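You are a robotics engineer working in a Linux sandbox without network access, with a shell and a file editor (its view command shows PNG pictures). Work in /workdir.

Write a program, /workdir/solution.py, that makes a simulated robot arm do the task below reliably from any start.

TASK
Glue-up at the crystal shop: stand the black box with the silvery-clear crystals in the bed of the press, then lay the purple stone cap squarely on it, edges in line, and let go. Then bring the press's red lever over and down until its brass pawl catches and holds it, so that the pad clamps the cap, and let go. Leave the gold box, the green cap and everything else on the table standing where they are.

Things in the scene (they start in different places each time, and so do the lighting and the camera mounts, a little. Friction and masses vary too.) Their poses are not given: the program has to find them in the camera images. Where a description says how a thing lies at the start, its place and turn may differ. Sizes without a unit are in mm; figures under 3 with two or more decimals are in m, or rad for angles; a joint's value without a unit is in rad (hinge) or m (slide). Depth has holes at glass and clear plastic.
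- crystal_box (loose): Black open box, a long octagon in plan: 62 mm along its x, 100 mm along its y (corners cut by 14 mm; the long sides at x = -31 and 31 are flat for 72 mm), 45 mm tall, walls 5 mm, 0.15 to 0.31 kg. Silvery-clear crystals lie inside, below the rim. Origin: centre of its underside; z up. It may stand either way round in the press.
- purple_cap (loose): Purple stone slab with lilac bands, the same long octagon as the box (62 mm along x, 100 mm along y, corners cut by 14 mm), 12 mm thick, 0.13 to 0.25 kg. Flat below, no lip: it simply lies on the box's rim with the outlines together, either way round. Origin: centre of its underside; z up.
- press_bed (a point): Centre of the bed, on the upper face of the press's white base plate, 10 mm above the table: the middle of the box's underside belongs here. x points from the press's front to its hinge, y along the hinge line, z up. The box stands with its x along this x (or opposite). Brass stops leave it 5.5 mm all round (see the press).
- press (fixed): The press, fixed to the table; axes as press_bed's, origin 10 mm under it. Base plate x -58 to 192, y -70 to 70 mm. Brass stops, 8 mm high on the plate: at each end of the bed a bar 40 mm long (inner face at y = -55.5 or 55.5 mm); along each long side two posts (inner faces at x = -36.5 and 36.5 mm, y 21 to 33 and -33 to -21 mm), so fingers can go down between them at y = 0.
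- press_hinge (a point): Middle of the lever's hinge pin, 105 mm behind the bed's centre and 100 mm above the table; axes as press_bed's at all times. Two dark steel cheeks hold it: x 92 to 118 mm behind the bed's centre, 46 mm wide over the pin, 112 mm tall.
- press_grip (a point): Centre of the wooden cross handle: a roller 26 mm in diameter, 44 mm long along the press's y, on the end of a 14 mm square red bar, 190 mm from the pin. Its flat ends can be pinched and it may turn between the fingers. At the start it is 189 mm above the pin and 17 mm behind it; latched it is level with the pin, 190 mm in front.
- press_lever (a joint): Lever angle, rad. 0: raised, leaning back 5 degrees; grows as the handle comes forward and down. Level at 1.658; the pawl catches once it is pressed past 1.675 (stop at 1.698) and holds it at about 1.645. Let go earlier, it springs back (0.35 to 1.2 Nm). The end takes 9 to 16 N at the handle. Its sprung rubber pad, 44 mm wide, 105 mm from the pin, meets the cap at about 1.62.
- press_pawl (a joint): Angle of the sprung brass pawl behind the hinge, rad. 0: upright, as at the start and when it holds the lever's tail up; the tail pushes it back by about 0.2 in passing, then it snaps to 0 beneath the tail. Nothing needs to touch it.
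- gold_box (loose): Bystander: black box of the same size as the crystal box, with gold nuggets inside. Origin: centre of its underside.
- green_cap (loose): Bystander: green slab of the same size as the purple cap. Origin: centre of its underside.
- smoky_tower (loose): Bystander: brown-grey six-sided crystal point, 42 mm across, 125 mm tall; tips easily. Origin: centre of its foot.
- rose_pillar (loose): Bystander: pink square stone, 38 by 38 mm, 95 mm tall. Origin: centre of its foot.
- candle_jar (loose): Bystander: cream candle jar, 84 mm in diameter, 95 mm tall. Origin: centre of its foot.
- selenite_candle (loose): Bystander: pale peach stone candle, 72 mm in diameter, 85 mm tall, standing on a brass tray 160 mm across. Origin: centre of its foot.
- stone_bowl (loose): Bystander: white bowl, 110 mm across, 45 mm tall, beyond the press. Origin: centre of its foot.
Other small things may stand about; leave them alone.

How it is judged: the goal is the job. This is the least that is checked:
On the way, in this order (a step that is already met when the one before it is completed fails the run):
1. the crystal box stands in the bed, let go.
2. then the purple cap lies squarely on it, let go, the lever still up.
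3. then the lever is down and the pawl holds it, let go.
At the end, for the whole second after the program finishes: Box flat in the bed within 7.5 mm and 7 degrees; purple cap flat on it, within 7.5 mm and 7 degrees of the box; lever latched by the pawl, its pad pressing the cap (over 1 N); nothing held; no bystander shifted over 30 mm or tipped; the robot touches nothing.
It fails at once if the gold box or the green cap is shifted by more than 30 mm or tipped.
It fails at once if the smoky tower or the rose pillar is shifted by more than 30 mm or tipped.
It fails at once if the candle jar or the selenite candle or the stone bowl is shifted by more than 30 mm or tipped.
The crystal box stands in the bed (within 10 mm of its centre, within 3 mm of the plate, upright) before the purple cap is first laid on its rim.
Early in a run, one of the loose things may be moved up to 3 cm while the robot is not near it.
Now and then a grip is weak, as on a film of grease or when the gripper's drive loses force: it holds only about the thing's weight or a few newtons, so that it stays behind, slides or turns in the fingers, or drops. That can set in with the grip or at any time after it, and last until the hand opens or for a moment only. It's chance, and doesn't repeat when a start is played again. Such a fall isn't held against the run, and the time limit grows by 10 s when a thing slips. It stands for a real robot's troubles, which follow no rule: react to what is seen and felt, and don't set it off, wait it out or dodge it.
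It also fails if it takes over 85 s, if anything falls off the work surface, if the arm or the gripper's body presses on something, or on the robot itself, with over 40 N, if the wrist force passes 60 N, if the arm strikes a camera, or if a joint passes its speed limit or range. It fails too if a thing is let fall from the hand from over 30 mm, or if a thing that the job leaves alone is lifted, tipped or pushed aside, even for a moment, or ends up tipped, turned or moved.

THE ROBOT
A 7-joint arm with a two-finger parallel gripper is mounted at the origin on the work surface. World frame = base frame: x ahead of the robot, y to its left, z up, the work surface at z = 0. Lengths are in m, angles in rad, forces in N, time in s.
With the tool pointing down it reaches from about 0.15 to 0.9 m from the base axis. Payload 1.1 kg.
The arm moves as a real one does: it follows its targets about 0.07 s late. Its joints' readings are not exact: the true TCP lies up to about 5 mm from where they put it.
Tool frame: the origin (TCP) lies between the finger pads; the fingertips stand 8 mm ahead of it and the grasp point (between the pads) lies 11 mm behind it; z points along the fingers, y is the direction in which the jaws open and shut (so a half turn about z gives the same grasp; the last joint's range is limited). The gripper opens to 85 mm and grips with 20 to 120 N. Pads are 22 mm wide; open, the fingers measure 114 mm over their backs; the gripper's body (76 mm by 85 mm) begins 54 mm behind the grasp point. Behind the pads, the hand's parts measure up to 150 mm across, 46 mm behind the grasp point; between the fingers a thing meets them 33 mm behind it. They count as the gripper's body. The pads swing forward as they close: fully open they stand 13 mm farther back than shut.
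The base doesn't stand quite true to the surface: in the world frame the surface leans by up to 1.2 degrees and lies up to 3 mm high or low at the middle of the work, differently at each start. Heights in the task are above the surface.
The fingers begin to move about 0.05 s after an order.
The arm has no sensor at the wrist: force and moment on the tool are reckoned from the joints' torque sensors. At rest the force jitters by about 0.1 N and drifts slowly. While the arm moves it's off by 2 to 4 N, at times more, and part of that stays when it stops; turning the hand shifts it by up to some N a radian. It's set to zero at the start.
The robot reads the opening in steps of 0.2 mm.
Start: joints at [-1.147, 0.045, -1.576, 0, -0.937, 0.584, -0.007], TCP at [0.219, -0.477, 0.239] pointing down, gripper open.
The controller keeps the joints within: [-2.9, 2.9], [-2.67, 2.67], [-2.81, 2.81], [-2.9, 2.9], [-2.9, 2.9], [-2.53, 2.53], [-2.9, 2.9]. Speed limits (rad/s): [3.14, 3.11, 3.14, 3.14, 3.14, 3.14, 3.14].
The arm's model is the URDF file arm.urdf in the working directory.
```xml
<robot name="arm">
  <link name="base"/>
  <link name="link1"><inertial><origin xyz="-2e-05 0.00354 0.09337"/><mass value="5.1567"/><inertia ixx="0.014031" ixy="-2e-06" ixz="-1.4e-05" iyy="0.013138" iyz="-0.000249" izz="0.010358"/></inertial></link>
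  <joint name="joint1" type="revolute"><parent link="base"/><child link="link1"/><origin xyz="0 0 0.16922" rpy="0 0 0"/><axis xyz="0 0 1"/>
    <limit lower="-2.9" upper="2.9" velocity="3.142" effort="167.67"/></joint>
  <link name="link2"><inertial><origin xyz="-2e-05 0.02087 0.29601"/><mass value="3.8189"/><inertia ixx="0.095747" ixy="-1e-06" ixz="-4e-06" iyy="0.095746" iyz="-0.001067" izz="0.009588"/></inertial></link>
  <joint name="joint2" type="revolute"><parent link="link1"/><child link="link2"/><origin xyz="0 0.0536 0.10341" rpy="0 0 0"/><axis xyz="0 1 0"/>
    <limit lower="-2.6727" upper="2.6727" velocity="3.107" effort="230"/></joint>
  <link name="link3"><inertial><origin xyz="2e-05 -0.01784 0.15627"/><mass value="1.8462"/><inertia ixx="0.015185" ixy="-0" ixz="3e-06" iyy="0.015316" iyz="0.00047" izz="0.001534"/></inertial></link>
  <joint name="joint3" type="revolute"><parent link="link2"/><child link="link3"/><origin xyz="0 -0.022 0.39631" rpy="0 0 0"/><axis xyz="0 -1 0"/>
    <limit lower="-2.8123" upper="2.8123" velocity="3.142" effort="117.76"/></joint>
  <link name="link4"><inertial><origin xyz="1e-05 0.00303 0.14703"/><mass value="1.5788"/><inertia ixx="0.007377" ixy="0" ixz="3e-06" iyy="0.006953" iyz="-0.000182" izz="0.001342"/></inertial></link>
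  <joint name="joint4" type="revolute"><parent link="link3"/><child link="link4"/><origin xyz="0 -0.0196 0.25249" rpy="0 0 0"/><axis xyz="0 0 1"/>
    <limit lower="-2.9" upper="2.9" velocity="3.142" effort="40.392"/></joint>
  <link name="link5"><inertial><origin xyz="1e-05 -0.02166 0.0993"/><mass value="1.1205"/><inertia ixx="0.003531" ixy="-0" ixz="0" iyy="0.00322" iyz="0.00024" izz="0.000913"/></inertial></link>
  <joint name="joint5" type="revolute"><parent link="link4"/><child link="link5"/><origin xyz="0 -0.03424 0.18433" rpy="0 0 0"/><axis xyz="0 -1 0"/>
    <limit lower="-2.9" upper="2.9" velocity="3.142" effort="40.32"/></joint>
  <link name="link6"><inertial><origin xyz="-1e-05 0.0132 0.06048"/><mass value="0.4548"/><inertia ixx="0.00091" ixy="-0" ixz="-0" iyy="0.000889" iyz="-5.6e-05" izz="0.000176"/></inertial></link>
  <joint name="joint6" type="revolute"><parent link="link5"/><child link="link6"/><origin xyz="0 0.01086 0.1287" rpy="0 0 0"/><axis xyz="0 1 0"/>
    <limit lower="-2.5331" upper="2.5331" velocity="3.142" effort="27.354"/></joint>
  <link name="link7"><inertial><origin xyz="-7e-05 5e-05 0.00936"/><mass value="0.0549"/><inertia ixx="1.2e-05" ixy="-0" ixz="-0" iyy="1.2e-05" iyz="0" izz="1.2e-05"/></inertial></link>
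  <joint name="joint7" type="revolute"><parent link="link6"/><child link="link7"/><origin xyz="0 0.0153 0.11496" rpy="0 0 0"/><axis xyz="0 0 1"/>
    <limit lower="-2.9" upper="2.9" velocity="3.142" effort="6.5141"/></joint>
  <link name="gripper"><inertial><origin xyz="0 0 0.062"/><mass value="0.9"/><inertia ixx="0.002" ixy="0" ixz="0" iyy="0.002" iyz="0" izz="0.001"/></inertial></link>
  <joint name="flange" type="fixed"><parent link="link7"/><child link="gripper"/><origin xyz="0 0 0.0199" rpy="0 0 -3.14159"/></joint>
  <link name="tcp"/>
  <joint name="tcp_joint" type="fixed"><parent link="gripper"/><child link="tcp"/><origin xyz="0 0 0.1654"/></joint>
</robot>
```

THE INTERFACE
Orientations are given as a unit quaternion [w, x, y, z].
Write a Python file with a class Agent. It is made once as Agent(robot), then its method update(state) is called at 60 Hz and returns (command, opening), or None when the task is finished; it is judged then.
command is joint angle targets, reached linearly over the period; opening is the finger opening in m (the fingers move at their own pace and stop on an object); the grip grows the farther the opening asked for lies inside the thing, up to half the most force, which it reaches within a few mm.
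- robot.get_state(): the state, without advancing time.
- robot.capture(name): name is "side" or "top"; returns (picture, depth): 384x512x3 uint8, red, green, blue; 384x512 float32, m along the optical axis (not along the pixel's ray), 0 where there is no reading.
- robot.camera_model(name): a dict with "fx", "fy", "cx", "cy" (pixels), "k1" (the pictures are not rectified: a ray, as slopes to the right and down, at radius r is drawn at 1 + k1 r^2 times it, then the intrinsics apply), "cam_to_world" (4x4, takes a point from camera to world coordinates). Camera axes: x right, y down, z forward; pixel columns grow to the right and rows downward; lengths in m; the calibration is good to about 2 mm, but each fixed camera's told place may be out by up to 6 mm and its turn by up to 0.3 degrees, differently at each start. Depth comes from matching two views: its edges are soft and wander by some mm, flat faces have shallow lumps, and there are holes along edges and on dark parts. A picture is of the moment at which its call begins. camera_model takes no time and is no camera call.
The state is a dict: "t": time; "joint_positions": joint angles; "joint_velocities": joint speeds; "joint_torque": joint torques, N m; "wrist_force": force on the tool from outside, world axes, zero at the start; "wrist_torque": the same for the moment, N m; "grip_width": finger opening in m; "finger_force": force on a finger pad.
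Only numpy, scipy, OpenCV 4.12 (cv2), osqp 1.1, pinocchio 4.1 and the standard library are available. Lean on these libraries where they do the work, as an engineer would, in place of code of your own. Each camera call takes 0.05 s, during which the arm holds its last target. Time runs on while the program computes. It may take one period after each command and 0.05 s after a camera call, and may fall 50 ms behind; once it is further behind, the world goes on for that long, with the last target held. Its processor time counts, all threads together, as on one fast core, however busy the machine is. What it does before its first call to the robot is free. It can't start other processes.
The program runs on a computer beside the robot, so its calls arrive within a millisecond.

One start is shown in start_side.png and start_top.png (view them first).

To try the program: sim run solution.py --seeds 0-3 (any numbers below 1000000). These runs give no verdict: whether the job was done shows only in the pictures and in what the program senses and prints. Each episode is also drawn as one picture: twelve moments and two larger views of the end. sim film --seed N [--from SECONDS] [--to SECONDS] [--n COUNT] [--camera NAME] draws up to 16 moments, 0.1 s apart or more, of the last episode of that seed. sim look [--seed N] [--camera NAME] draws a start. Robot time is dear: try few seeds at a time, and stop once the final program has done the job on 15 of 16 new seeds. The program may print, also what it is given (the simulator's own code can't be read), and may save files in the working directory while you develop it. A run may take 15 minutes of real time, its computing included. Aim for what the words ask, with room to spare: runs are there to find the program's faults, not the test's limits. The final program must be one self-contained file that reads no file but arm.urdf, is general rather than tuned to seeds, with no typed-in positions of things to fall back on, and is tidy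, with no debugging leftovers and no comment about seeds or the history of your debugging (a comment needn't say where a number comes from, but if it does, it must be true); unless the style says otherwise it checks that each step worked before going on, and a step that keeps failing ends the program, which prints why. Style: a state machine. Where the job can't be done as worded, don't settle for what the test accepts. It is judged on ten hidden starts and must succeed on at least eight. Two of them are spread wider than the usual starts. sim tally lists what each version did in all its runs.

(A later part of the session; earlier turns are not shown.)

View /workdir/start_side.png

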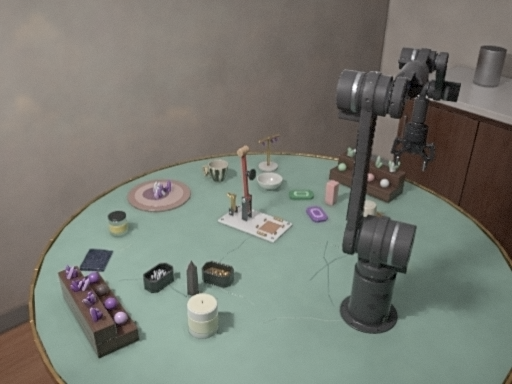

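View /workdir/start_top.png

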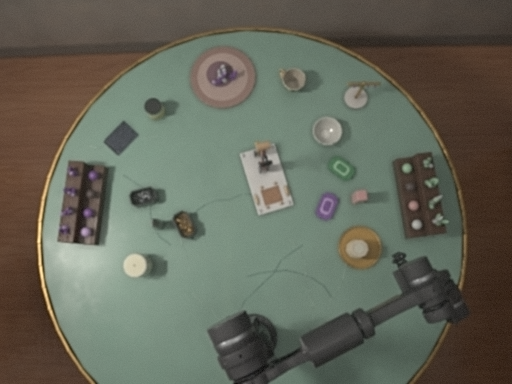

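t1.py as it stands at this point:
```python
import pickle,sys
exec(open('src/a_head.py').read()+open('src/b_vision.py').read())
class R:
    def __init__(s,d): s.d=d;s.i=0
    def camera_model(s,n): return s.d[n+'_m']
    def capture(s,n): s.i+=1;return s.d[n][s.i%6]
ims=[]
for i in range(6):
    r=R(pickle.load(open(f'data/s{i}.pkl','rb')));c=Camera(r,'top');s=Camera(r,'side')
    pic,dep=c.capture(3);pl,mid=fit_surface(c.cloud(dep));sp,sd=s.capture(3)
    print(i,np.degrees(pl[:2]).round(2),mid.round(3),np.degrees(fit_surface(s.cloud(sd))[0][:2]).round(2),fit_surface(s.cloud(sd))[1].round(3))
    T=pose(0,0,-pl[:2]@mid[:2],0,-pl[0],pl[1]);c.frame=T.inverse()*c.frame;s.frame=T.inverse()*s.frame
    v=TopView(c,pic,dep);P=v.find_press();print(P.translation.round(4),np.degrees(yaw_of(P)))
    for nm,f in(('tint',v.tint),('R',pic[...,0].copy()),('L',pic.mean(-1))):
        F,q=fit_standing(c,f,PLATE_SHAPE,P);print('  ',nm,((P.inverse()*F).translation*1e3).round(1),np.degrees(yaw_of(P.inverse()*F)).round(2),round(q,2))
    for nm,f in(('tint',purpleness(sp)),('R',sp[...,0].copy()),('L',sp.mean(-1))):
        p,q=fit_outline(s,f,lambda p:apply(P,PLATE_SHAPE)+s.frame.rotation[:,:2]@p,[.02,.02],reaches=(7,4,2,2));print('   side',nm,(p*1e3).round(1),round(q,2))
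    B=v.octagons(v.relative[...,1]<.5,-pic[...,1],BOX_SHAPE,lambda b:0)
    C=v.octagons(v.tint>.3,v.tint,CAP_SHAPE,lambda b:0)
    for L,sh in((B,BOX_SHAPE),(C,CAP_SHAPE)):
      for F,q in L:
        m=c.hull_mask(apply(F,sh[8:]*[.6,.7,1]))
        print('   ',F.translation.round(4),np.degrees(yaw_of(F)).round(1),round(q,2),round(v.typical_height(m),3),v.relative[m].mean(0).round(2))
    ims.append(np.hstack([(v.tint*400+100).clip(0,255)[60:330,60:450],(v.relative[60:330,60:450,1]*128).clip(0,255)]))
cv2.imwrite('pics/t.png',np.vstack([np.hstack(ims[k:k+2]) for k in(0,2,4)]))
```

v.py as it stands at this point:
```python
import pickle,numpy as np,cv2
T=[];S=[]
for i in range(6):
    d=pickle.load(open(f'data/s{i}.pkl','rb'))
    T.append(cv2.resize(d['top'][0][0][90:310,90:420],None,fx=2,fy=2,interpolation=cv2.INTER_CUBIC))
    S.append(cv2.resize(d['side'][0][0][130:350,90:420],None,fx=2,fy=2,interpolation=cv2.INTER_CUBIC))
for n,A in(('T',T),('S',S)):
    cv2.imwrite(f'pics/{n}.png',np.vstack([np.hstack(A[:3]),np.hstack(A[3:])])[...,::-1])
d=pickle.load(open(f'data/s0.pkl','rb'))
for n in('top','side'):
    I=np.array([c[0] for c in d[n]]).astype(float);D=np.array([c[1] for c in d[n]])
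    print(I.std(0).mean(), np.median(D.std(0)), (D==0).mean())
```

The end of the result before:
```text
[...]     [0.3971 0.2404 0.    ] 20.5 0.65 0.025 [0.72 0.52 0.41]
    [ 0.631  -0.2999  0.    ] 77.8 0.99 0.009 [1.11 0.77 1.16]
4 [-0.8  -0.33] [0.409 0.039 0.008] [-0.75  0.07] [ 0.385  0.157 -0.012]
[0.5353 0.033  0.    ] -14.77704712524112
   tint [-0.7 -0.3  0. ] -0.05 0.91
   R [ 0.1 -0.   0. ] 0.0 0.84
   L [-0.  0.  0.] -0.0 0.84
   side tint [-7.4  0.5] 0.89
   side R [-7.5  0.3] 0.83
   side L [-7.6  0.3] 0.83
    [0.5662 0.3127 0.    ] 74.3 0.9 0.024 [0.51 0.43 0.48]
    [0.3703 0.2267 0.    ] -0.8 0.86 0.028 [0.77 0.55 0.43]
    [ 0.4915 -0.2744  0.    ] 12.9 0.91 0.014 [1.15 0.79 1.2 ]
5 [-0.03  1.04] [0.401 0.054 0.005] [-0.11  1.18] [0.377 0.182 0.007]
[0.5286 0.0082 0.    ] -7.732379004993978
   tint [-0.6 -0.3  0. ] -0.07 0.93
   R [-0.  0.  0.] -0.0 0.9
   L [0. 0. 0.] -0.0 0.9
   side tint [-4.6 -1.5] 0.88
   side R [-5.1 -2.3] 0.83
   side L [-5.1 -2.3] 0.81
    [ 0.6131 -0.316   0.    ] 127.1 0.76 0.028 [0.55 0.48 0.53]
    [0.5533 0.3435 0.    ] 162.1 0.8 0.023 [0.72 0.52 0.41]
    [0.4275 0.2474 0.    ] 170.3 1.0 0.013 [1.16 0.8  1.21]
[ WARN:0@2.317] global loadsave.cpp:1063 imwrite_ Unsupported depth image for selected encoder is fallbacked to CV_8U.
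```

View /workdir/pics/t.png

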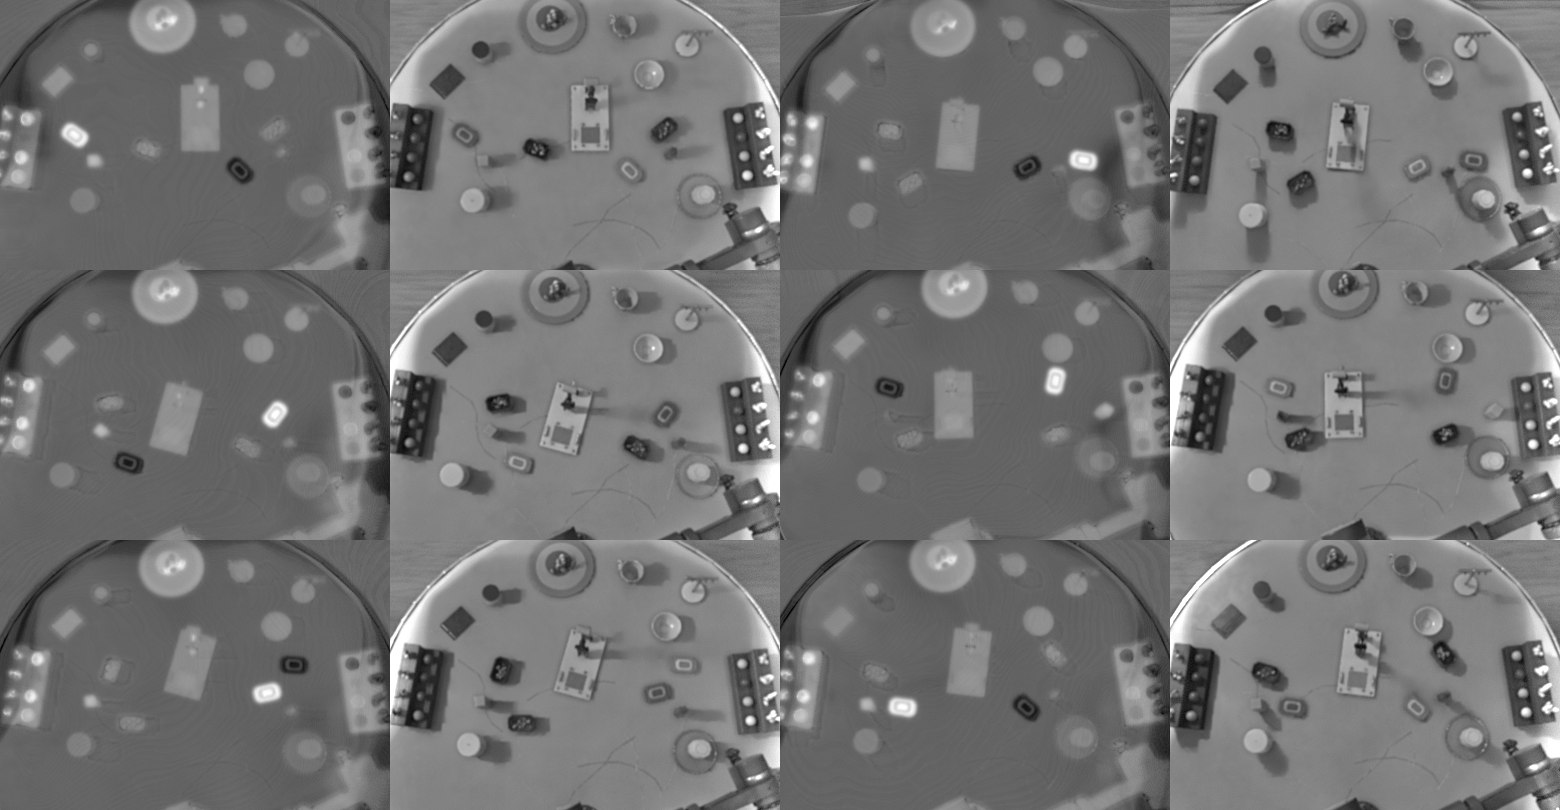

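```bash
cd /workdir; cat > t2.py <<'E'
import pickle,sys
exec(open('src/a_head.py').read()+open('src/b_vision.py').read())
class R:
    def __init__(s,d): s.d=d;s.i=0
    def camera_model(s,n): return s.d[n+'_m']
    def capture(s,n): s.i+=1;return s.d[n][s.i%6]
def crop(c,pic,pts,h=22,k=7):
    px=c.project(pts);u,v=np.round(px.mean(0)).astype(int)
    im=cv2.resize((255*(pic[v-h:v+h,u-h:u+h]/255)**.7).astype(np.uint8),None,fx=k,fy=k,interpolation=cv2.INTER_CUBIC)[...,::-1].copy()
    cv2.polylines(im,[cv2.convexHull(np.round((px-[u-h,v-h]+.5)*k-.5).astype(np.int32))],True,(0,0,255),1);return im
ims=[]
for i in range(6):
    r=R(pickle.load(open(f'data/s{i}.pkl','rb')));c=Camera(r,'top');s=Camera(r,'side')
    pic,dep=c.capture(3);pl,mid=fit_surface(c.cloud(dep));sp,sd=s.capture(3)
    T=pose(0,0,-pl[:2]@mid[:2],0,-pl[0],pl[1]);c.frame=T.inverse()*c.frame;s.frame=T.inverse()*s.frame
    v=TopView(c,pic,dep);P=v.find_press()
    p,q=fit_outline(s,purpleness(sp),lambda p:apply(P,PLATE_SHAPE)+s.frame.rotation[:,:2]@p,[.02,.02],reaches=(7,4,2,2));s.frame.translation-=s.frame.rotation[:,:2]@p
    B=v.octagons(v.relative[...,1]<.5,-pic[...,1],BOX_SHAPE,lambda b:0)
    C=v.octagons(v.tint>.35,v.tint,CAP_SHAPE,lambda b:0)
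    if i==0: print([rectangle(c.at_height(b,0)) for b in blobs(v.tint>.3,5,7)])
    for F,q in B:
        for f in(-np.log(pic[...,1]+10),-np.minimum(v.relative[...,1],.6),-np.clip(v.relative[...,1],.25,.65)):
            G,q2=fit_standing(c,f,BOX_SHAPE,F);print(i,round(q,2),round(q2,2),((F.inverse()*G).translation*1e3).round(1),np.degrees(yaw_of(F.inverse()*G)).round(1))
    row=[crop(cam,pp,apply(F,sh)) for cam,pp in((c,pic),(s,sp)) for L,sh in((B,BOX_SHAPE),(C,CAP_SHAPE)) for F,q in L]
    ims.append(np.hstack((row+row)[:6]))
cv2.imwrite('pics/t.png',np.vstack(ims))
E
python3 t2.py
```

View /workdir/pics/t.png

```text
[(array([0.56246305, 0.42621049]), 0.041487447917461395, 0.0906778946518898, np.float64(2.5406213917365585))]
0 0.95 0.89 [-0.1  0.7  0. ] -0.9
0 0.95 0.7 [-1.   1.4  0. ] 1.0
0 0.95 0.77 [-0.8 -0.7  0. ] -0.6
0 0.69 0.58 [-0.9  2.5  0. ] 0.6
0 0.69 0.68 [-0.7  1.4  0. ] 1.8
0 0.69 0.73 [-0.5  1.2  0. ] 1.4
1 0.79 0.71 [0.8 1.2 0. ] 0.6
1 0.79 0.83 [1.4 0.  0. ] -0.0
1 0.79 0.82 [0.9 0.1 0. ] -0.0
1 0.76 0.75 [-1.1  0.5  0. ] 0.6
1 0.76 0.71 [-1.8  0.6  0. ] 1.2
1 0.76 0.72 [-1.5  0.3  0. ] 1.1
2 0.78 0.66 [-0.7 -2.2  0. ] -0.8
2 0.78 0.7 [ 0.2 -0.9  0. ] -0.8
2 0.78 0.72 [ 0.4 -0.6  0. ] -1.6
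2 0.84 0.73 [-0.3  1.   0. ] -0.5
2 0.84 0.79 [-0.2  0.9  0. ] 0.3
2 0.84 0.8 [-0.3  0.8  0. ] 0.3
3 0.8 0.65 [-0.4 -3.4  0. ] -0.9
3 0.8 0.61 [-1.7 -3.1  0. ] -2.0
3 0.8 0.72 [-0.9 -1.2  0. ] -0.8
3 0.65 0.65 [-1.  -0.7  0. ] 0.2
3 0.65 0.63 [-1.1 -1.5  0. ] 0.2
3 0.65 0.72 [-1.  -0.9  0. ] -0.3
4 0.9 0.84 [-1.2  0.5  0. ] 0.3
4 0.9 0.76 [-1.1 -0.5  0. ] -0.1
4 0.9 0.83 [-0.7 -0.3  0. ] 0.1
4 0.86 0.93 [-0.3 -0.7  0. ] -0.8
4 0.86 0.91 [-0.5 -1.2  0. ] -1.2
4 0.86 0.94 [-0.6 -1.   0. ] -1.4
5 0.76 0.7 [0.7 0.2 0. ] 0.1
5 0.76 0.55 [ 0.7 -1.6  0. ] 2.3
5 0.76 0.77 [-1.5 -1.   0. ] -0.3
5 0.8 0.79 [0.5 0.9 0. ] -0.3
5 0.8 0.89 [1.3 1.3 0. ] -1.2
5 0.8 0.87 [1.1 1.  0. ] -1.0
```

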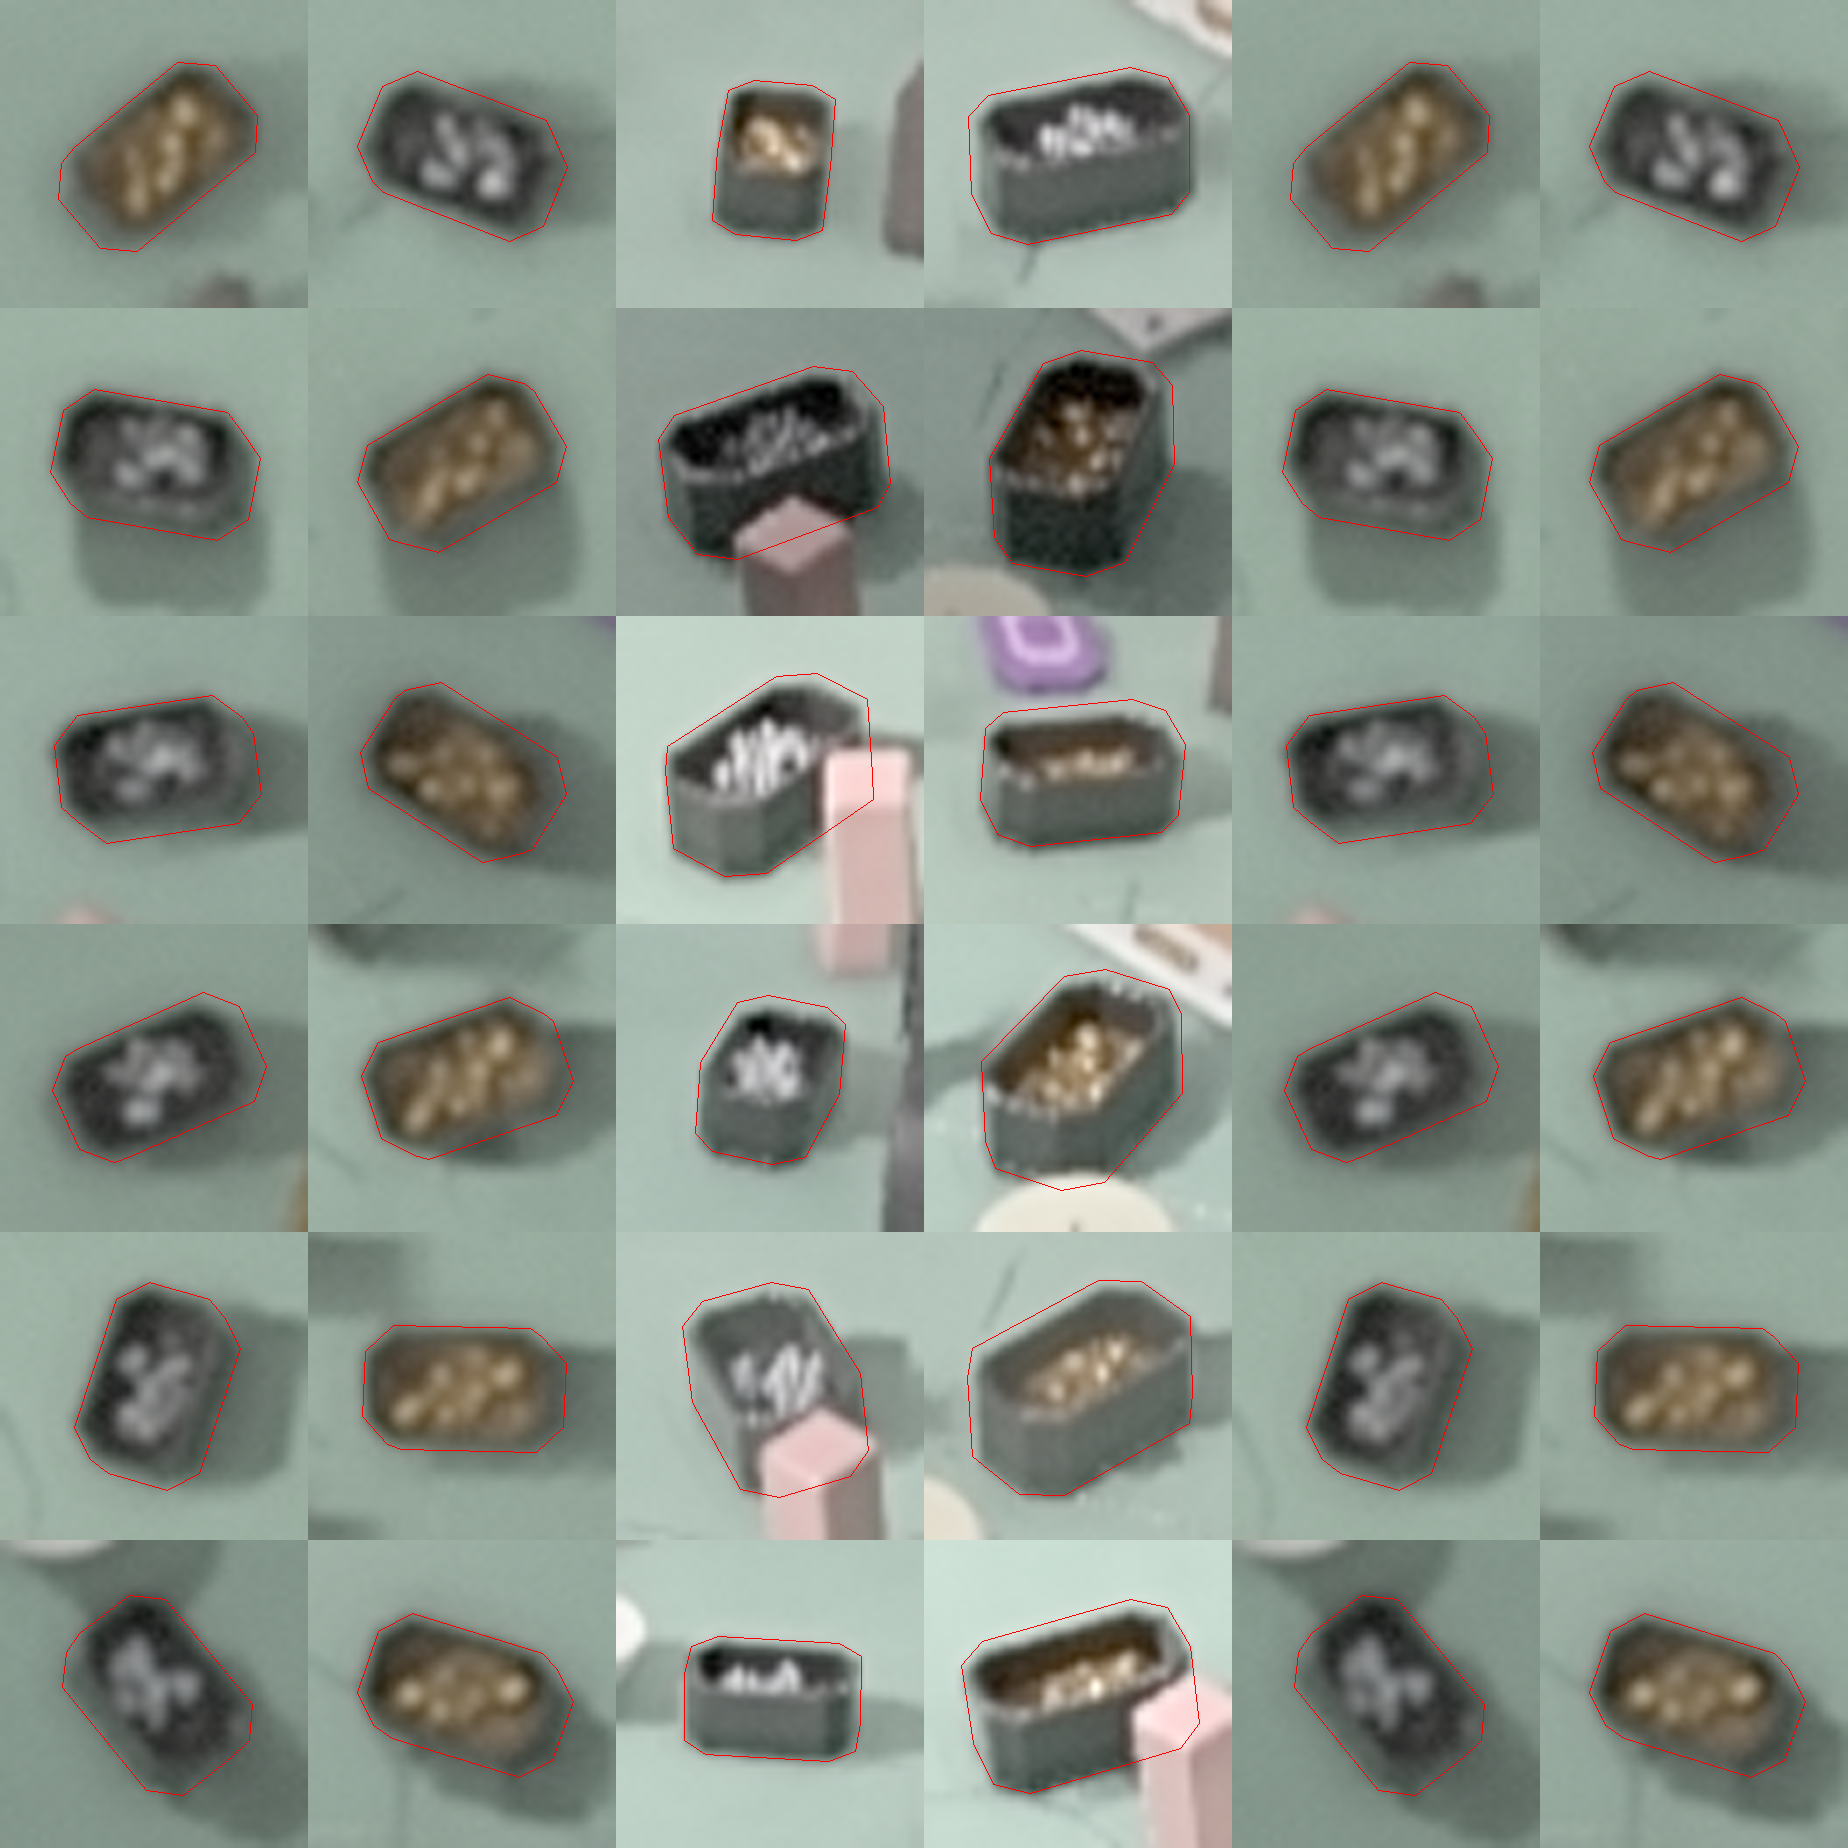

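```bash
cd /workdir; cat > src/c_arm.py <<'E'
# ---------------------------------------------------------------- arm

TOOL_IN_HAND = pin.SE3(np.column_stack([Y, X, -Z]), np.zeros(3))


def hand_frame(spot):
    """A spot is (x, y, z, yaw, roll) of the TCP. Its frame has x along the jaws and z up the hand."""
    return pose(*spot[:4], roll=spot[4])


def spot_at(point, yaw, roll=0.0):
    return np.array([*point, yaw, roll], float)


def shifted(spot, offset):
    return spot + np.array([*offset, 0.0, 0.0])


def tips_ahead(opening):
    """How far the fingertips stand ahead of the TCP: the pads swing on 57.5 mm links."""
    return 0.008 - 0.0572 + np.sqrt(0.0575 ** 2 - (opening / 2 - 0.0055) ** 2)


class Fault(Exception):
    """A step didn't work."""


class Arm:
    """Motion in the table frame. Its moves are generators that yield once per control period."""

    def __init__(self, state):
        self.model = pin.buildModelFromUrdf("arm.urdf")
        self.data = self.model.createData()
        self.tcp = self.model.getFrameId("tcp")
        self.state = state
        self.joints = np.array(state["joint_positions"], float)
        self.opening = FULL_OPEN
        self.table = pin.SE3.Identity()
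        self.spot = None

    def set_table(self, table):
        """Say where the table frame lies in the base frame, without moving the arm."""
        self.table = table
        frame = self.forward(self.joints)
        roll, _, yaw = pin.rpy.matrixToRpy(frame.rotation)
        expected = self.joints[0] - self.joints[6] + np.pi / 2
        self.spot = spot_at(frame.translation, expected + half_turn(yaw - expected), roll)

    def forward(self, joints):
        pin.framesForwardKinematics(self.model, self.data, joints)
        return self.table.inverse() * self.data.oMf[self.tcp] * TOOL_IN_HAND.inverse()

    def position(self):
        return self.forward(self.state["joint_positions"]).translation.copy()

    def force(self):
        return self.state["wrist_force"] @ self.table.rotation

    @staticmethod
    def yaw_options(point, yaw):
        """The turns of the hand that give this jaw direction and leave the last joint in range."""
        middle = np.arctan2(point[1], point[0]) + np.pi / 2
        nearest = middle + half_turn(yaw - middle)
        return [nearest + k * np.pi for k in (0, -1, 1) if abs(nearest + k * np.pi - middle) < 2.65]

    def solve(self, spot, joints, steps=2):
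        """Joint angles for a spot. The spare freedom shares the bend between joints 5 and 6."""
        goal = self.table * hand_frame(spot) * TOOL_IN_HAND
        sharing = np.array([0, 0, 0, 0, 1.0, 1.0, 0])
        for _ in range(steps):
            jacobian = pin.computeFrameJacobian(self.model, self.data, joints, self.tcp, pin.LOCAL)
            now = pin.updateFramePlacement(self.model, self.data, self.tcp)
            error = np.append(pin.log6(now.inverse() * goal).vector, np.clip(-sharing @ joints, -0.004, 0.004))
            jacobian = np.vstack([jacobian, sharing])
            joints = joints + np.linalg.solve(jacobian.T @ jacobian + 1e-5 * np.eye(7), jacobian.T @ error)
        return np.clip(joints, self.model.lowerPositionLimit + 0.05, self.model.upperPositionLimit - 0.05)

    def command(self, spot):
        step = self.solve(spot, self.joints) - self.joints
        self.joints = self.joints + step / max(1.0, np.abs(step).max() / (2.5 * DT))
        self.spot = spot

    @staticmethod
    def wait(seconds):
        for _ in range(round(seconds / DT)):
            yield

    def move(self, *legs, blend=0.35, settle=0.1, stop=None):
        """Follow (spot, speed) legs with rounded corners. Returns False if stop() cut it short."""
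        spots, times = [self.spot], [0.0]
        for spot, speed in legs:
            change = spot - spots[-1]
            times.append(times[-1] + max(np.linalg.norm(change[:3]) / speed, np.abs(change[3:]).max() / 1.4, 1e-4))
            spots.append(spot)
        window = np.hanning(round(blend / DT) + 2)[1:-1]
        clock = np.arange(-blend, times[-1] + blend + 2 * DT, DT)
        track = np.column_stack([np.convolve(np.interp(clock, times, values), window / window.sum(), "valid")
                                 for values in np.transpose(spots)])
        for spot in track:
            if stop is not None and stop():
                return False
            self.command(spot)
            yield
        yield from self.wait(settle)
        return True

    def feel(self, direction, distance, speed=0.015, threshold=5.0):
        """Creep along a direction until something resists. Returns the TCP's place then, or None."""
        start, travelled, forces = self.spot, 0.0, []
        for tick in itertools.count(1):
            forces.append(-self.force() @ direction)
            if tick > 15 and forces[-1] - np.median(forces[10:max(15, tick - 12)][-20:]) > threshold:
                return self.position()
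            if travelled >= distance:
                return None
            travelled += speed * DT * min(1.0, tick / 6)
            self.command(shifted(start, direction * travelled))
            yield
E
cat > exp1_tail.py <<'E'

import pickle,time
class Agent:
    def __init__(s,robot): s.robot=robot;s.gen=None;s.log=[];s.tag=''
    def update(s,st):
        if s.gen is None: s.arm=Arm(st);s.gen=s.run()
        a=s.arm;a.state=st
        try: next(s.gen)
        except StopIteration:
            pickle.dump(s.log,open('data/exp1.pkl','wb'));return None
        s.log.append((st['t'],s.tag,a.spot.copy(),a.position(),a.force(),st['grip_width'],st['finger_force'],a.joints.copy(),st['joint_positions']))
        return a.joints,a.opening
    def touch(s,tag,d,dist,P,**k):
        a=s.arm;s.tag=tag
        p=yield from a.feel(d,dist,**k)
        print(tag,round(a.state['t'],1),None if p is None else (P.actInv(p)*1e3).round(2),a.force().round(1))
        s.tag=tag+'_after';yield from a.wait(.25);s.tag=''
        return p
    def run(s):
        a=s.arm;c=Camera(s.robot,'top');pic,dep=c.capture(3);pl,mid=fit_surface(c.cloud(dep))
        T=pose(0,0,-pl[:2]@mid[:2],0,-pl[0],pl[1]);c.frame=T.inverse()*c.frame;a.set_table(T)
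        print(a.spot)
        v=TopView(c,pic,dep);P=v.find_press();a.opening=0
        yaw=a.yaw_options(P.translation,yaw_of(P))[0];print(yaw)
        at=lambda x,y,z:spot_at(P.act(np.array([x,y,z])),yaw)
        px,py=P.rotation[:,0],P.rotation[:,1]
        yield from a.move((at(-.1,0,.2),.4),(at(0,0,.1),.25),(at(0,0,.034),.15))
        p=yield from s.touch('z',-Z,.03,P);z=P.actInv(p)[2]+.003
        ys=[]
        for sg in(1,-1):
            yield from a.move((shifted(a.spot,.003*Z) if sg==1 else a.spot,.05),(at(0,sg*.027,z),.1),blend=.2)
            p=yield from s.touch(f'y{sg}',sg*py,.035,P);ys.append(P.actInv(p)[1])
        y=np.mean(ys)
        yield from a.move((at(0,y,z),.1))
        for sg in(1,-1):
            yield from a.move((at(sg*.01,y+.027,z),.1),blend=.2)
            p=yield from s.touch(f'x{sg}',sg*px,.035,P)
        yield from a.move((at(0,y,z+.01),.1))
        yield from s.touch('z2',-Z,.03,P,speed=.025)
        yield from a.move((at(0,y,.04),.1),(at(-.15,y,.04),.2))
        for o in(0,.044,.062,.075,.085):
            a.opening=o
            yield from a.move((at(-.15,y,z-.013+.012-.008+tips_ahead(o)),.1),settle=.5)
            p=yield from s.touch(f'o{o}',-Z,.03,P);print('   tips',(p[2]-tips_ahead(o))*1e3,a.state['grip_width'])
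            yield from a.move((at(-.15,y,.025),.1))
        for x,y in((.33,.2),(.33,-.2)):
            up=a.spot.copy();up[2]=.17
            yield from a.move((up,.2),(spot_at([x,y,.17],yaw),.4),(spot_at([x,y,z-.001-.008+tips_ahead(o)],yaw),.2))
            p=yield from s.touch(f'at{x},{y}',-Z,.03,P);print('   tips',(p[2]-tips_ahead(o))*1e3)
        up=a.spot.copy();up[2]=.2
        yield from a.move((up,.2),(spot_at([.23,0,.2],yaw),.4));print(a.joints)
E
cat src/a_head.py src/b_vision.py src/c_arm.py exp1_tail.py > exp1.py
python3 - <<'E'
exec(open('/workdir/exp1.py').read())
a=Arm({'joint_positions':[-1.147, 0.045, -1.576, 0, -0.937, 0.584, -0.007]});a.set_table(pose(roll=.02));print(a.spot,a.forward(a.joints))
for sp in([.5,0,.02,0,0],[.23,0,.2,0,0],[.78,0,.289,1.57,0],[.3,0,.09,1.57,0],[.65,.4,.01,3,0],[.35,-.3,.01,-1,0]):
    mx=0;q=a.joints
    for _ in a.move((np.array(sp),.4)): mx=max(mx,np.abs(a.joints-q).max()*60);q=a.joints
    print(a.joints.round(2),a.forward(a.joints).translation.round(4),mx)
E
```

```text
[ 0.21942144 -0.47197108  0.24844789  0.43071784  0.01776578]   R =
  -0.908635    0.417592 0.000167511
  -0.417509   -0.908461   0.0196274
 0.00834844   0.0177642    0.999807
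  p =  0.219421 -0.471971  0.248448

[-1.66  0.24 -1.78 -1.1  -0.22 -0.06 -1.81] [-0.14   -0.8391  0.2734] 2.5000000000000044
[-1.25  0.91 -1.79 -0.43 -0.31  0.04 -2.32] [ 0.1264 -0.5528 -0.2882] 2.5000000000000044
[-0.4  -1.56 -2.52 -0.13  1.08 -1.27 -2.35] [-0.3035  0.1918  0.7054] 2.5000000000000044
[-0.23  0.35 -2.47  1.06  1.11 -1.18 -1.54] [ 0.3059 -0.3623  0.4195] 2.5000000000000044
[ 0.1  -0.76 -2.53  0.32  0.68 -0.68  0.44] [ 0.394  -0.0587  0.7876] 2.5000000000000044
[ 1.47  0.15  0.07  0.84  0.09 -0.06  0.51] [0.045  0.1189 1.5243] 2.5000000000000044
```

```bash
cd /workdir; sed -i 's/self.joints\[6\] + np.pi \/ 2/self.joints[6] - np.pi \/ 2/; s/point\[0\]) + np.pi \/ 2/point[0]) - np.pi \/ 2/' src/c_arm.py
cat src/a_head.py src/b_vision.py src/c_arm.py exp1_tail.py > exp1.py
python3 - <<'E'
exec(open('/workdir/exp1.py').read())
a=Arm({'joint_positions':[-1.147, 0.045, -1.576, 0, -0.937, 0.584, -0.007]});a.set_table(pose(roll=.02));print(a.spot)
for sp in([.5,0,.02,0,0],[.23,0,.2,0,0],[.78,0,.289,-1.57,0],[.3,0,.09,-1.57,0],[.65,.4,.01,-3,0],[.35,-.3,.01,-1,0],[.35,-.3,.01,-1,.3],[.5,0,.03,0,.5]):
    mx=0;q=a.joints
    for _ in a.move((np.array(sp),.4)): mx=max(mx,np.abs(a.joints-q).max()*60);q=a.joints
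    print(a.joints.round(2),a.forward(a.joints).translation.round(4),mx)
E
```

```text
[ 0.21942144 -0.47197108  0.24844789 -2.71087482  0.01776578]
[ 0.04 -2.59 -2.67 -0.55 -2.01  1.8  -2.83] [-0.2581  0.0322  0.0837] 2.5000000000000044
[-1.32 -1.35 -1.74  0.28 -1.49  1.29 -2.29] [0.0377 0.1361 0.4245] 2.5000000000000044
[-1.44  0.48 -0.65 -0.15 -1.02  0.82 -0.65] [ 0.0383 -0.7296  0.4626] 2.5000000000000044
[ 1.5  -0.54 -1.23 -0.92 -0.69  0.52  0.94] [0.3058 0.3666 0.9646] 2.5000000000000044
[-2.09  1.13 -1.14 -1.   -0.57  0.42  2.03] [-0.623  -0.557  -0.1345] 2.5000000000000044
[-2.31 -0.85 -1.95  0.19 -1.46  1.3   2.27] [0.0621 0.0038 0.4012] 2.5000000000000044
[-2.   -1.66 -2.25  0.5  -1.65  1.5   2.2 ] [0.1548 0.1876 0.2755] 2.5000000000000044
[-1.77 -2.39 -2.56  2.33 -1.58  1.44  2.64] [0.2055 0.3223 0.1301] 2.5000000000000044
```

```bash
cd /workdir; python3 - <<'E'
s=open('src/c_arm.py').read()
s=s.replace("        goal = self.table * hand_frame(spot) * TOOL_IN_HAND\n","        goal = hand_frame(spot) * TOOL_IN_HAND\n")
s=s.replace("now = pin.updateFramePlacement(self.model, self.data, self.tcp)","now = self.forward(joints) * TOOL_IN_HAND")
open('src/c_arm.py','w').write(s)
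E
cat src/a_head.py src/b_vision.py src/c_arm.py exp1_tail.py > exp1.py
python3 - <<'E'
exec(open('/workdir/exp1.py').read())
a=Arm({'joint_positions':[-1.147, 0.045, -1.576, 0, -0.937, 0.584, -0.007]});a.set_table(pose(roll=.02));print(a.spot)
for sp in([.5,0,.02,0,0],[.23,0,.2,0,0],[.78,0,.289,-1.57,0],[.3,0,.09,-1.57,0],[.65,.4,.01,-3,0],[.35,-.3,.01,-1,0],[.35,-.3,.01,-1,.3],[.5,0,.03,0,.5]):
    mx=0;q=a.joints
    for _ in a.move((np.array(sp),.4)): mx=max(mx,np.abs(a.joints-q).max()*60);q=a.joints
    print(a.joints.round(2),a.forward(a.joints).translation.round(4),mx)
E
```

```text
[ 0.21942144 -0.47197108  0.24844789 -2.71087482  0.01776578]
[-0.02  0.17 -1.96  0.02 -0.51  0.51 -1.61] [0.5  0.   0.02] 0.9337080690920496
[-0.07 -0.86 -2.31  0.02 -0.85  0.85 -1.64] [0.23 0.   0.2 ] 1.339824156478735
[-0.02  0.69 -0.67  0.02 -0.89  0.89 -0.02] [0.78  0.    0.289] 1.7479108234236773
[-0.04 -0.52 -2.37  0.02 -0.64  0.64 -0.05] [ 0.3  -0.    0.09] 1.8189020276935985
[ 0.54  0.75 -1.15  0.02 -0.62  0.62  1.96] [0.65 0.4  0.01] 1.8513278189618654
[-0.73  0.12 -2.06  0.02 -0.49  0.49 -1.31] [ 0.35 -0.3   0.01] 1.9487979988358628
[-0.97  0.11 -2.11  0.38 -0.49  0.49 -1.76] [ 0.35 -0.3   0.01] 1.9032610001166361
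[-0.37  0.28 -1.89  0.52 -0.61  0.61 -2.18] [ 0.5  -0.    0.03] 0.7629122967540103
```

```bash
cd /workdir; sim run exp1.py --seeds 0; python3 - <<'E'
import pickle,numpy as np,itertools
np.set_printoptions(suppress=True,linewidth=200)
L=pickle.load(open('/workdir/data/exp1.pkl','rb'))
for tag,g in itertools.groupby(L,lambda r:r[1]):
    g=list(g)
    if tag=='': print('move',g[0][0],np.abs([r[4] for r in g]).max(0).round(1),'end',g[-1][4].round(1),((g[-1][3]-g[-1][2][:3])*1e3).round(2));continue
    ax={'x':0,'y':1}.get(tag[0],2)
    st=1 if 'after' in tag else 3
    print(tag,np.array([r[4][ax] for r in g])[::-st][::-1].round(1))
    if 'after' in tag: print('    lag',np.array([(r[3]-r[2][:3])[ax]*1e3 for r in g]).round(2))
E
```

```text
seed 0: ran (43.82 s)
  peaks (forces smoothed over 0.04 s; joint_speed as a share of its limit): {'wrist_N': 33.8, 'joint_speed': 0.39}
  printed:
    [ 0.2189516  -0.47335968  0.24550492 -2.71083109  0.0110348 ]
    -3.141465218634853
    z 3.9 [ 0.07  0.04 20.22] [-2.  -0.  10.3]
    y1 5.8 [ 0.19 39.68 23.34] [ 2.  -7.5 -0.4]
    y-1 8.7 [-2.000e-02 -4.915e+01  2.320e+01] [3.  6.1 0.3]
    x1 11.5 [21.28 22.17 23.03] [-4.4 -0.4  2.7]
    x-1 14.7 [-38.93  22.24  23.48] [ 6.6 -0.9 -5. ]
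    z2 16.6 [ 0.   -5.19 20.19] [-3.3  1.5 15.4]
    o0 20.3 [-149.96   -5.08    9.95] [-0.8  0.6 16.1]
       tips 1.9169583921834246 0.0
    o0.044 23.1 [-150.03   -4.79    7.9 ] [ 1.6 -1.   8.8]
       tips 2.017936673431881 0.0441
    o0.062 25.9 [-150.04   -4.87    4.4 ] [-0.3 -0.6 14.2]
       tips 2.067169182054773 0.061985
    o0.075 28.9 [-150.06   -5.1     0.69] [ 1.1  1.  14.2]
       tips 2.1218228770556844 0.07497
    o0.085 31.9 [-150.02   -4.87   -3.01] [ 1.1 -0.9 16. ]
       tips 2.1712188594699415 0.085015
    at0.33,0.2 36.5 [-225.69  242.24   -3.63] [ 1.  -0.8  8.6]
       tips 1.5530123945735466
    at0.33,-0.2 40.2 [-224.06 -159.37    8.74] [-2.1  1.9 26.9]
       tips 13.92605068438139
    [-0.05210076 -0.85720333 -2.30606671  0.01358948 -0.84697217  0.84697217
      1.52023014]
seed 0 drawn, picture: /workdir/pics/film_7_0.png
1 run
move 0.0 [4.  3.3 2.4] end [ 2.1 -1.2 -0.9] [-0.6   0.01 -0.58]
z [-0.8 -0.7 -1.  -1.1 -1.3 -1.4 -0.8 -0.3 -0.5 -0.5 -0.5  0.  -0.1 -0.1 -0.7 -0.6 -0.9 -0.9 -0.7 -0.7 -0.7]
z_after [10.3 21.6 20.7 18.6 17.2 18.2 19.3 19.3 19.  18.5 18.6 18.9 19.  18.9 18.8]
    lag [1.09 1.04 1.03 1.04 1.05 1.05 1.04 1.04 1.04 1.05 1.05 1.05 1.04 1.05 1.04]
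move 4.1833 [ 4.2 14.7 18.8] end [ 1.2 -1.4 -0.9] [ 0.73  1.36 -1.17]
y1 [-1.2 -1.  -1.1 -1.2 -1.3 -1.5 -1.8 -2.  -1.5 -1.3 -1.4 -1.9 -1.8 -1.7 -1.7 -1.8 -2.2 -2.  -6.3]
y1_after [-7.5 -6.4 -6.  -6.7 -7.4 -7.4 -7.2 -7.  -7.1 -7.2 -7.1 -7.1 -7.  -7.1 -7.1]
    lag [-0.94 -0.97 -0.97 -0.96 -0.94 -0.94 -0.95 -0.95 -0.95 -0.95 -0.95 -0.95 -0.95 -0.95 -0.95]
move 6.0667 [2.5 7.1 1.9] end [ 0.7  0.9 -0.8] [-0.35 -0.84 -0.11]
y-1 [ 0.9  0.9  1.1  1.   0.6  0.4 -0.  -0.   0.5  0.7  1.   1.   1.3  1.6  1.2  1.1  1.2  0.8  0.9  1.3  1.2  1.   0.7  0.8  0.2  0.4  0.2  0.1  0.6  0.5  0.1  3.8]
y-1_after [6.1 5.6 4.8 5.4 6.1 6.3 6.  6.  5.9 5.9 6.  5.9 5.9 5.9 5.9]
    lag [1.23 1.24 1.25 1.24 1.23 1.22 1.23 1.23 1.23 1.23 1.23 1.23 1.23 1.23 1.23]
move 8.95 [3.7 6.  2. ] end [ 1.6 -0.8 -0.5] [1.28 0.71 0.26]
x1 [ 1.7  1.7  1.9  1.6  1.4  1.4  1.1  1.3  1.4  1.5  1.2  0.8  0.7  0.5  0.1  0.2 -0.3 -1.5 -2.4 -3.8]
x1_after [-4.4 -4.9 -5.5 -5.8 -6.7 -6.6 -6.6 -5.9 -5.5 -5.4 -5.5 -5.5 -5.4 -5.4 -5.5]
    lag [-2.6  -2.58 -2.56 -2.54 -2.56 -2.58 -2.59 -2.59 -2.6  -2.6  -2.6  -2.59 -2.6  -2.6  -2.6 ]
move 11.7833 [5.5 1.5 2.6] end [ 1.1  0.7 -0.3] [-0.39 -0.15  0.46]
x-1 [1.3 1.2 1.3 1.2 1.5 1.4 2.2 2.5 2.3 2.4 2.7 2.8 3.2 2.8 2.8 2.9 2.5 1.7 1.9 1.2 1.  1.  1.4 1.5 1.5 2.2 2.2 2.  1.9 1.5 1.2 1.4 1.3 1.3 1.5 1.  1.1 1.1 1.3 1.5 1.6 2.4 4.2 5.9]
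x-1_after [6.6 7.3 7.7 8.  8.  8.  8.  8.1 7.9 7.9 7.9 7.8 7.9 7.9 7.9]
    lag [2.95 2.93 2.91 2.9  2.9  2.9  2.9  2.9  2.9  2.9  2.9  2.9  2.9  2.9  2.9 ]
move 14.9 [8.  2.6 6.2] end [ 3.   0.3 -1.3] [ 0.16 -0.08 -0.19]
z2 [-1.3 -1.3 -1.  -1.  -1.2 -0.9  0.2 -0.1  0.6 -0.1 -0.3 -0.5  1.7]
z2_after [15.4 30.9 34.8 35.7 32.8 30.9 31.4 32.5 33.  32.7 32.2 32.1 32.2 32.3 32.4]
    lag [2.18 2.14 2.12 2.11 2.11 2.13 2.13 2.12 2.12 2.12 2.12 2.12 2.12 2.12 2.12]
move 16.8167 [ 4.9  3.6 32.4] end [ 2.2 -0.9 -0.9] [-0.7  -0.27 -0.78]
o0 [-0.9 -0.8 -1.  -0.8 -0.7  0.1  0.2  0.2  0.3 -0.1  0.2  0.3  0.6  0.6  0.6  0.6  0.5  0.1  0.4]
o0_after [16.1 30.2 33.6 31.3 30.2 30.8 31.7 32.  31.8 31.6 31.4 31.4 31.5 31.5 31.5]
    lag [1.08 1.01 1.   1.   1.01 1.01 1.01 1.01 1.01 1.01 1.01 1.01 1.01 1.01 1.01]
move 20.5667 [ 3.5  0.9 31.6] end [ 1.9 -0.2 -0.3] [ 0.41 -0.01  0.42]
o0.044 [-0.4 -0.3 -0.3 -0.2 -0.1 -0.1  0.  -0.  -0.1 -0.4 -0.6 -0.9 -0.7 -0.4 -0.3 -0.5  0.   0.1  0.3]
o0.044_after [ 8.8 18.2 27.4 30.2 30.3 29.9 29.5 29.3 29.6 29.9 29.9 30.  29.9 29.9 29.8]
    lag [0.93 0.89 0.86 0.85 0.85 0.84 0.85 0.85 0.85 0.85 0.85 0.85 0.85 0.85 0.85]
move 23.35 [ 2.7  2.1 30. ] end [ 0.9 -0.2 -0.1] [0.1  0.13 0.16]
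o0.062 [-0.2 -0.3 -0.2 -0.6 -0.5 -0.2 -0.4 -0.3  0.   0.3  0.6  0.2  0.5  0.7  1.3  1.6  1.5  1.2  1.4]
o0.062_after [14.2 23.  29.1 31.4 32.4 32.6 32.2 31.9 31.8 32.  32.  32.  32.  32.  32. ]
    lag [0.98 0.92 0.91 0.9  0.9  0.89 0.89 0.89 0.9  0.9  0.9  0.9  0.9  0.9  0.9 ]
move 26.2 [ 3.5  2.3 32. ] end [ 2.4 -0.8 -0.1] [ 0.1 -0.1  0.2]
o0.075 [-0.1 -0.2 -0.1  0.2 -0.2 -0.7 -0.7 -0.3 -0.1  0.2 -0.4 -0.1 -0.2 -0.5 -0.1 -0.2 -0.  -0.2 -0.6]
o0.075_after [14.2 24.8 28.8 29.5 30.5 31.  31.  30.6 30.5 30.6 30.6 30.6 30.7 30.7 30.6]
    lag [1.03 0.96 0.94 0.95 0.94 0.94 0.94 0.94 0.94 0.94 0.94 0.94 0.94 0.94 0.94]
move 29.1167 [ 3.8  1.4 30.7] end [ 3.6 -0.5 -0.1] [-0.11 -0.17 -0.12]
o0.085 [-0.  -0.1 -0.2  0.3  0.4 -0.1 -0.5 -0.5 -0.2 -0.4 -0.4 -0.3 -0.1 -0.2  0.2  0.   0.3  0.5  3.5]
o0.085_after [16.  27.9 31.6 31.  31.4 32.1 32.2 31.9 31.8 31.9 31.9 31.9 31.9 31.9 31.9]
    lag [1.08 1.   0.98 0.98 0.99 0.98 0.98 0.98 0.98 0.98 0.98 0.98 0.98 0.98 0.98]
move 32.1167 [ 5.5  4.5 32. ] end [ 1.6 -2.5 -0.6] [-0.39 -1.68 -1.21]
at0.33,0.2 [-0.8 -0.9 -0.5 -0.6 -0.3 -0.1  0.2  0.8  1.6  1.3  1.3  1.3  0.8  0.5  0.4  0.4  0.1  0.1  0.4]
at0.33,0.2_after [ 8.6 18.4 29.4 33.6 31.7 31.3 31.5 32.  32.  31.9 31.8 31.8 31.8 31.8 31.8]
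    lag [0.96 0.9  0.83 0.81 0.81 0.82 0.82 0.82 0.81 0.82 0.82 0.82 0.82 0.82 0.82]
move 36.8 [ 4.2  3.2 33.2] end [-0.5  2.  16.9] [ 0.24 -0.66 -0.01]
at0.33,-0.2 [17.  16.8 16.7 15.3 23.9]
at0.33,-0.2_after [26.9 29.5 31.3 32.2 31.5 30.4 29.5 29.2 29.3 29.2 29.3 29.3 29.3 29.2 29.2]
    lag [2.83 2.78 2.74 2.7  2.68 2.68 2.67 2.68 2.67 2.67 2.67 2.67 2.67 2.67 2.67]
move 40.4833 [ 3.7  3.4 29.3] end [ 1.8 -2.   0.3] [ 1.86 -0.67  3.7 ]
```

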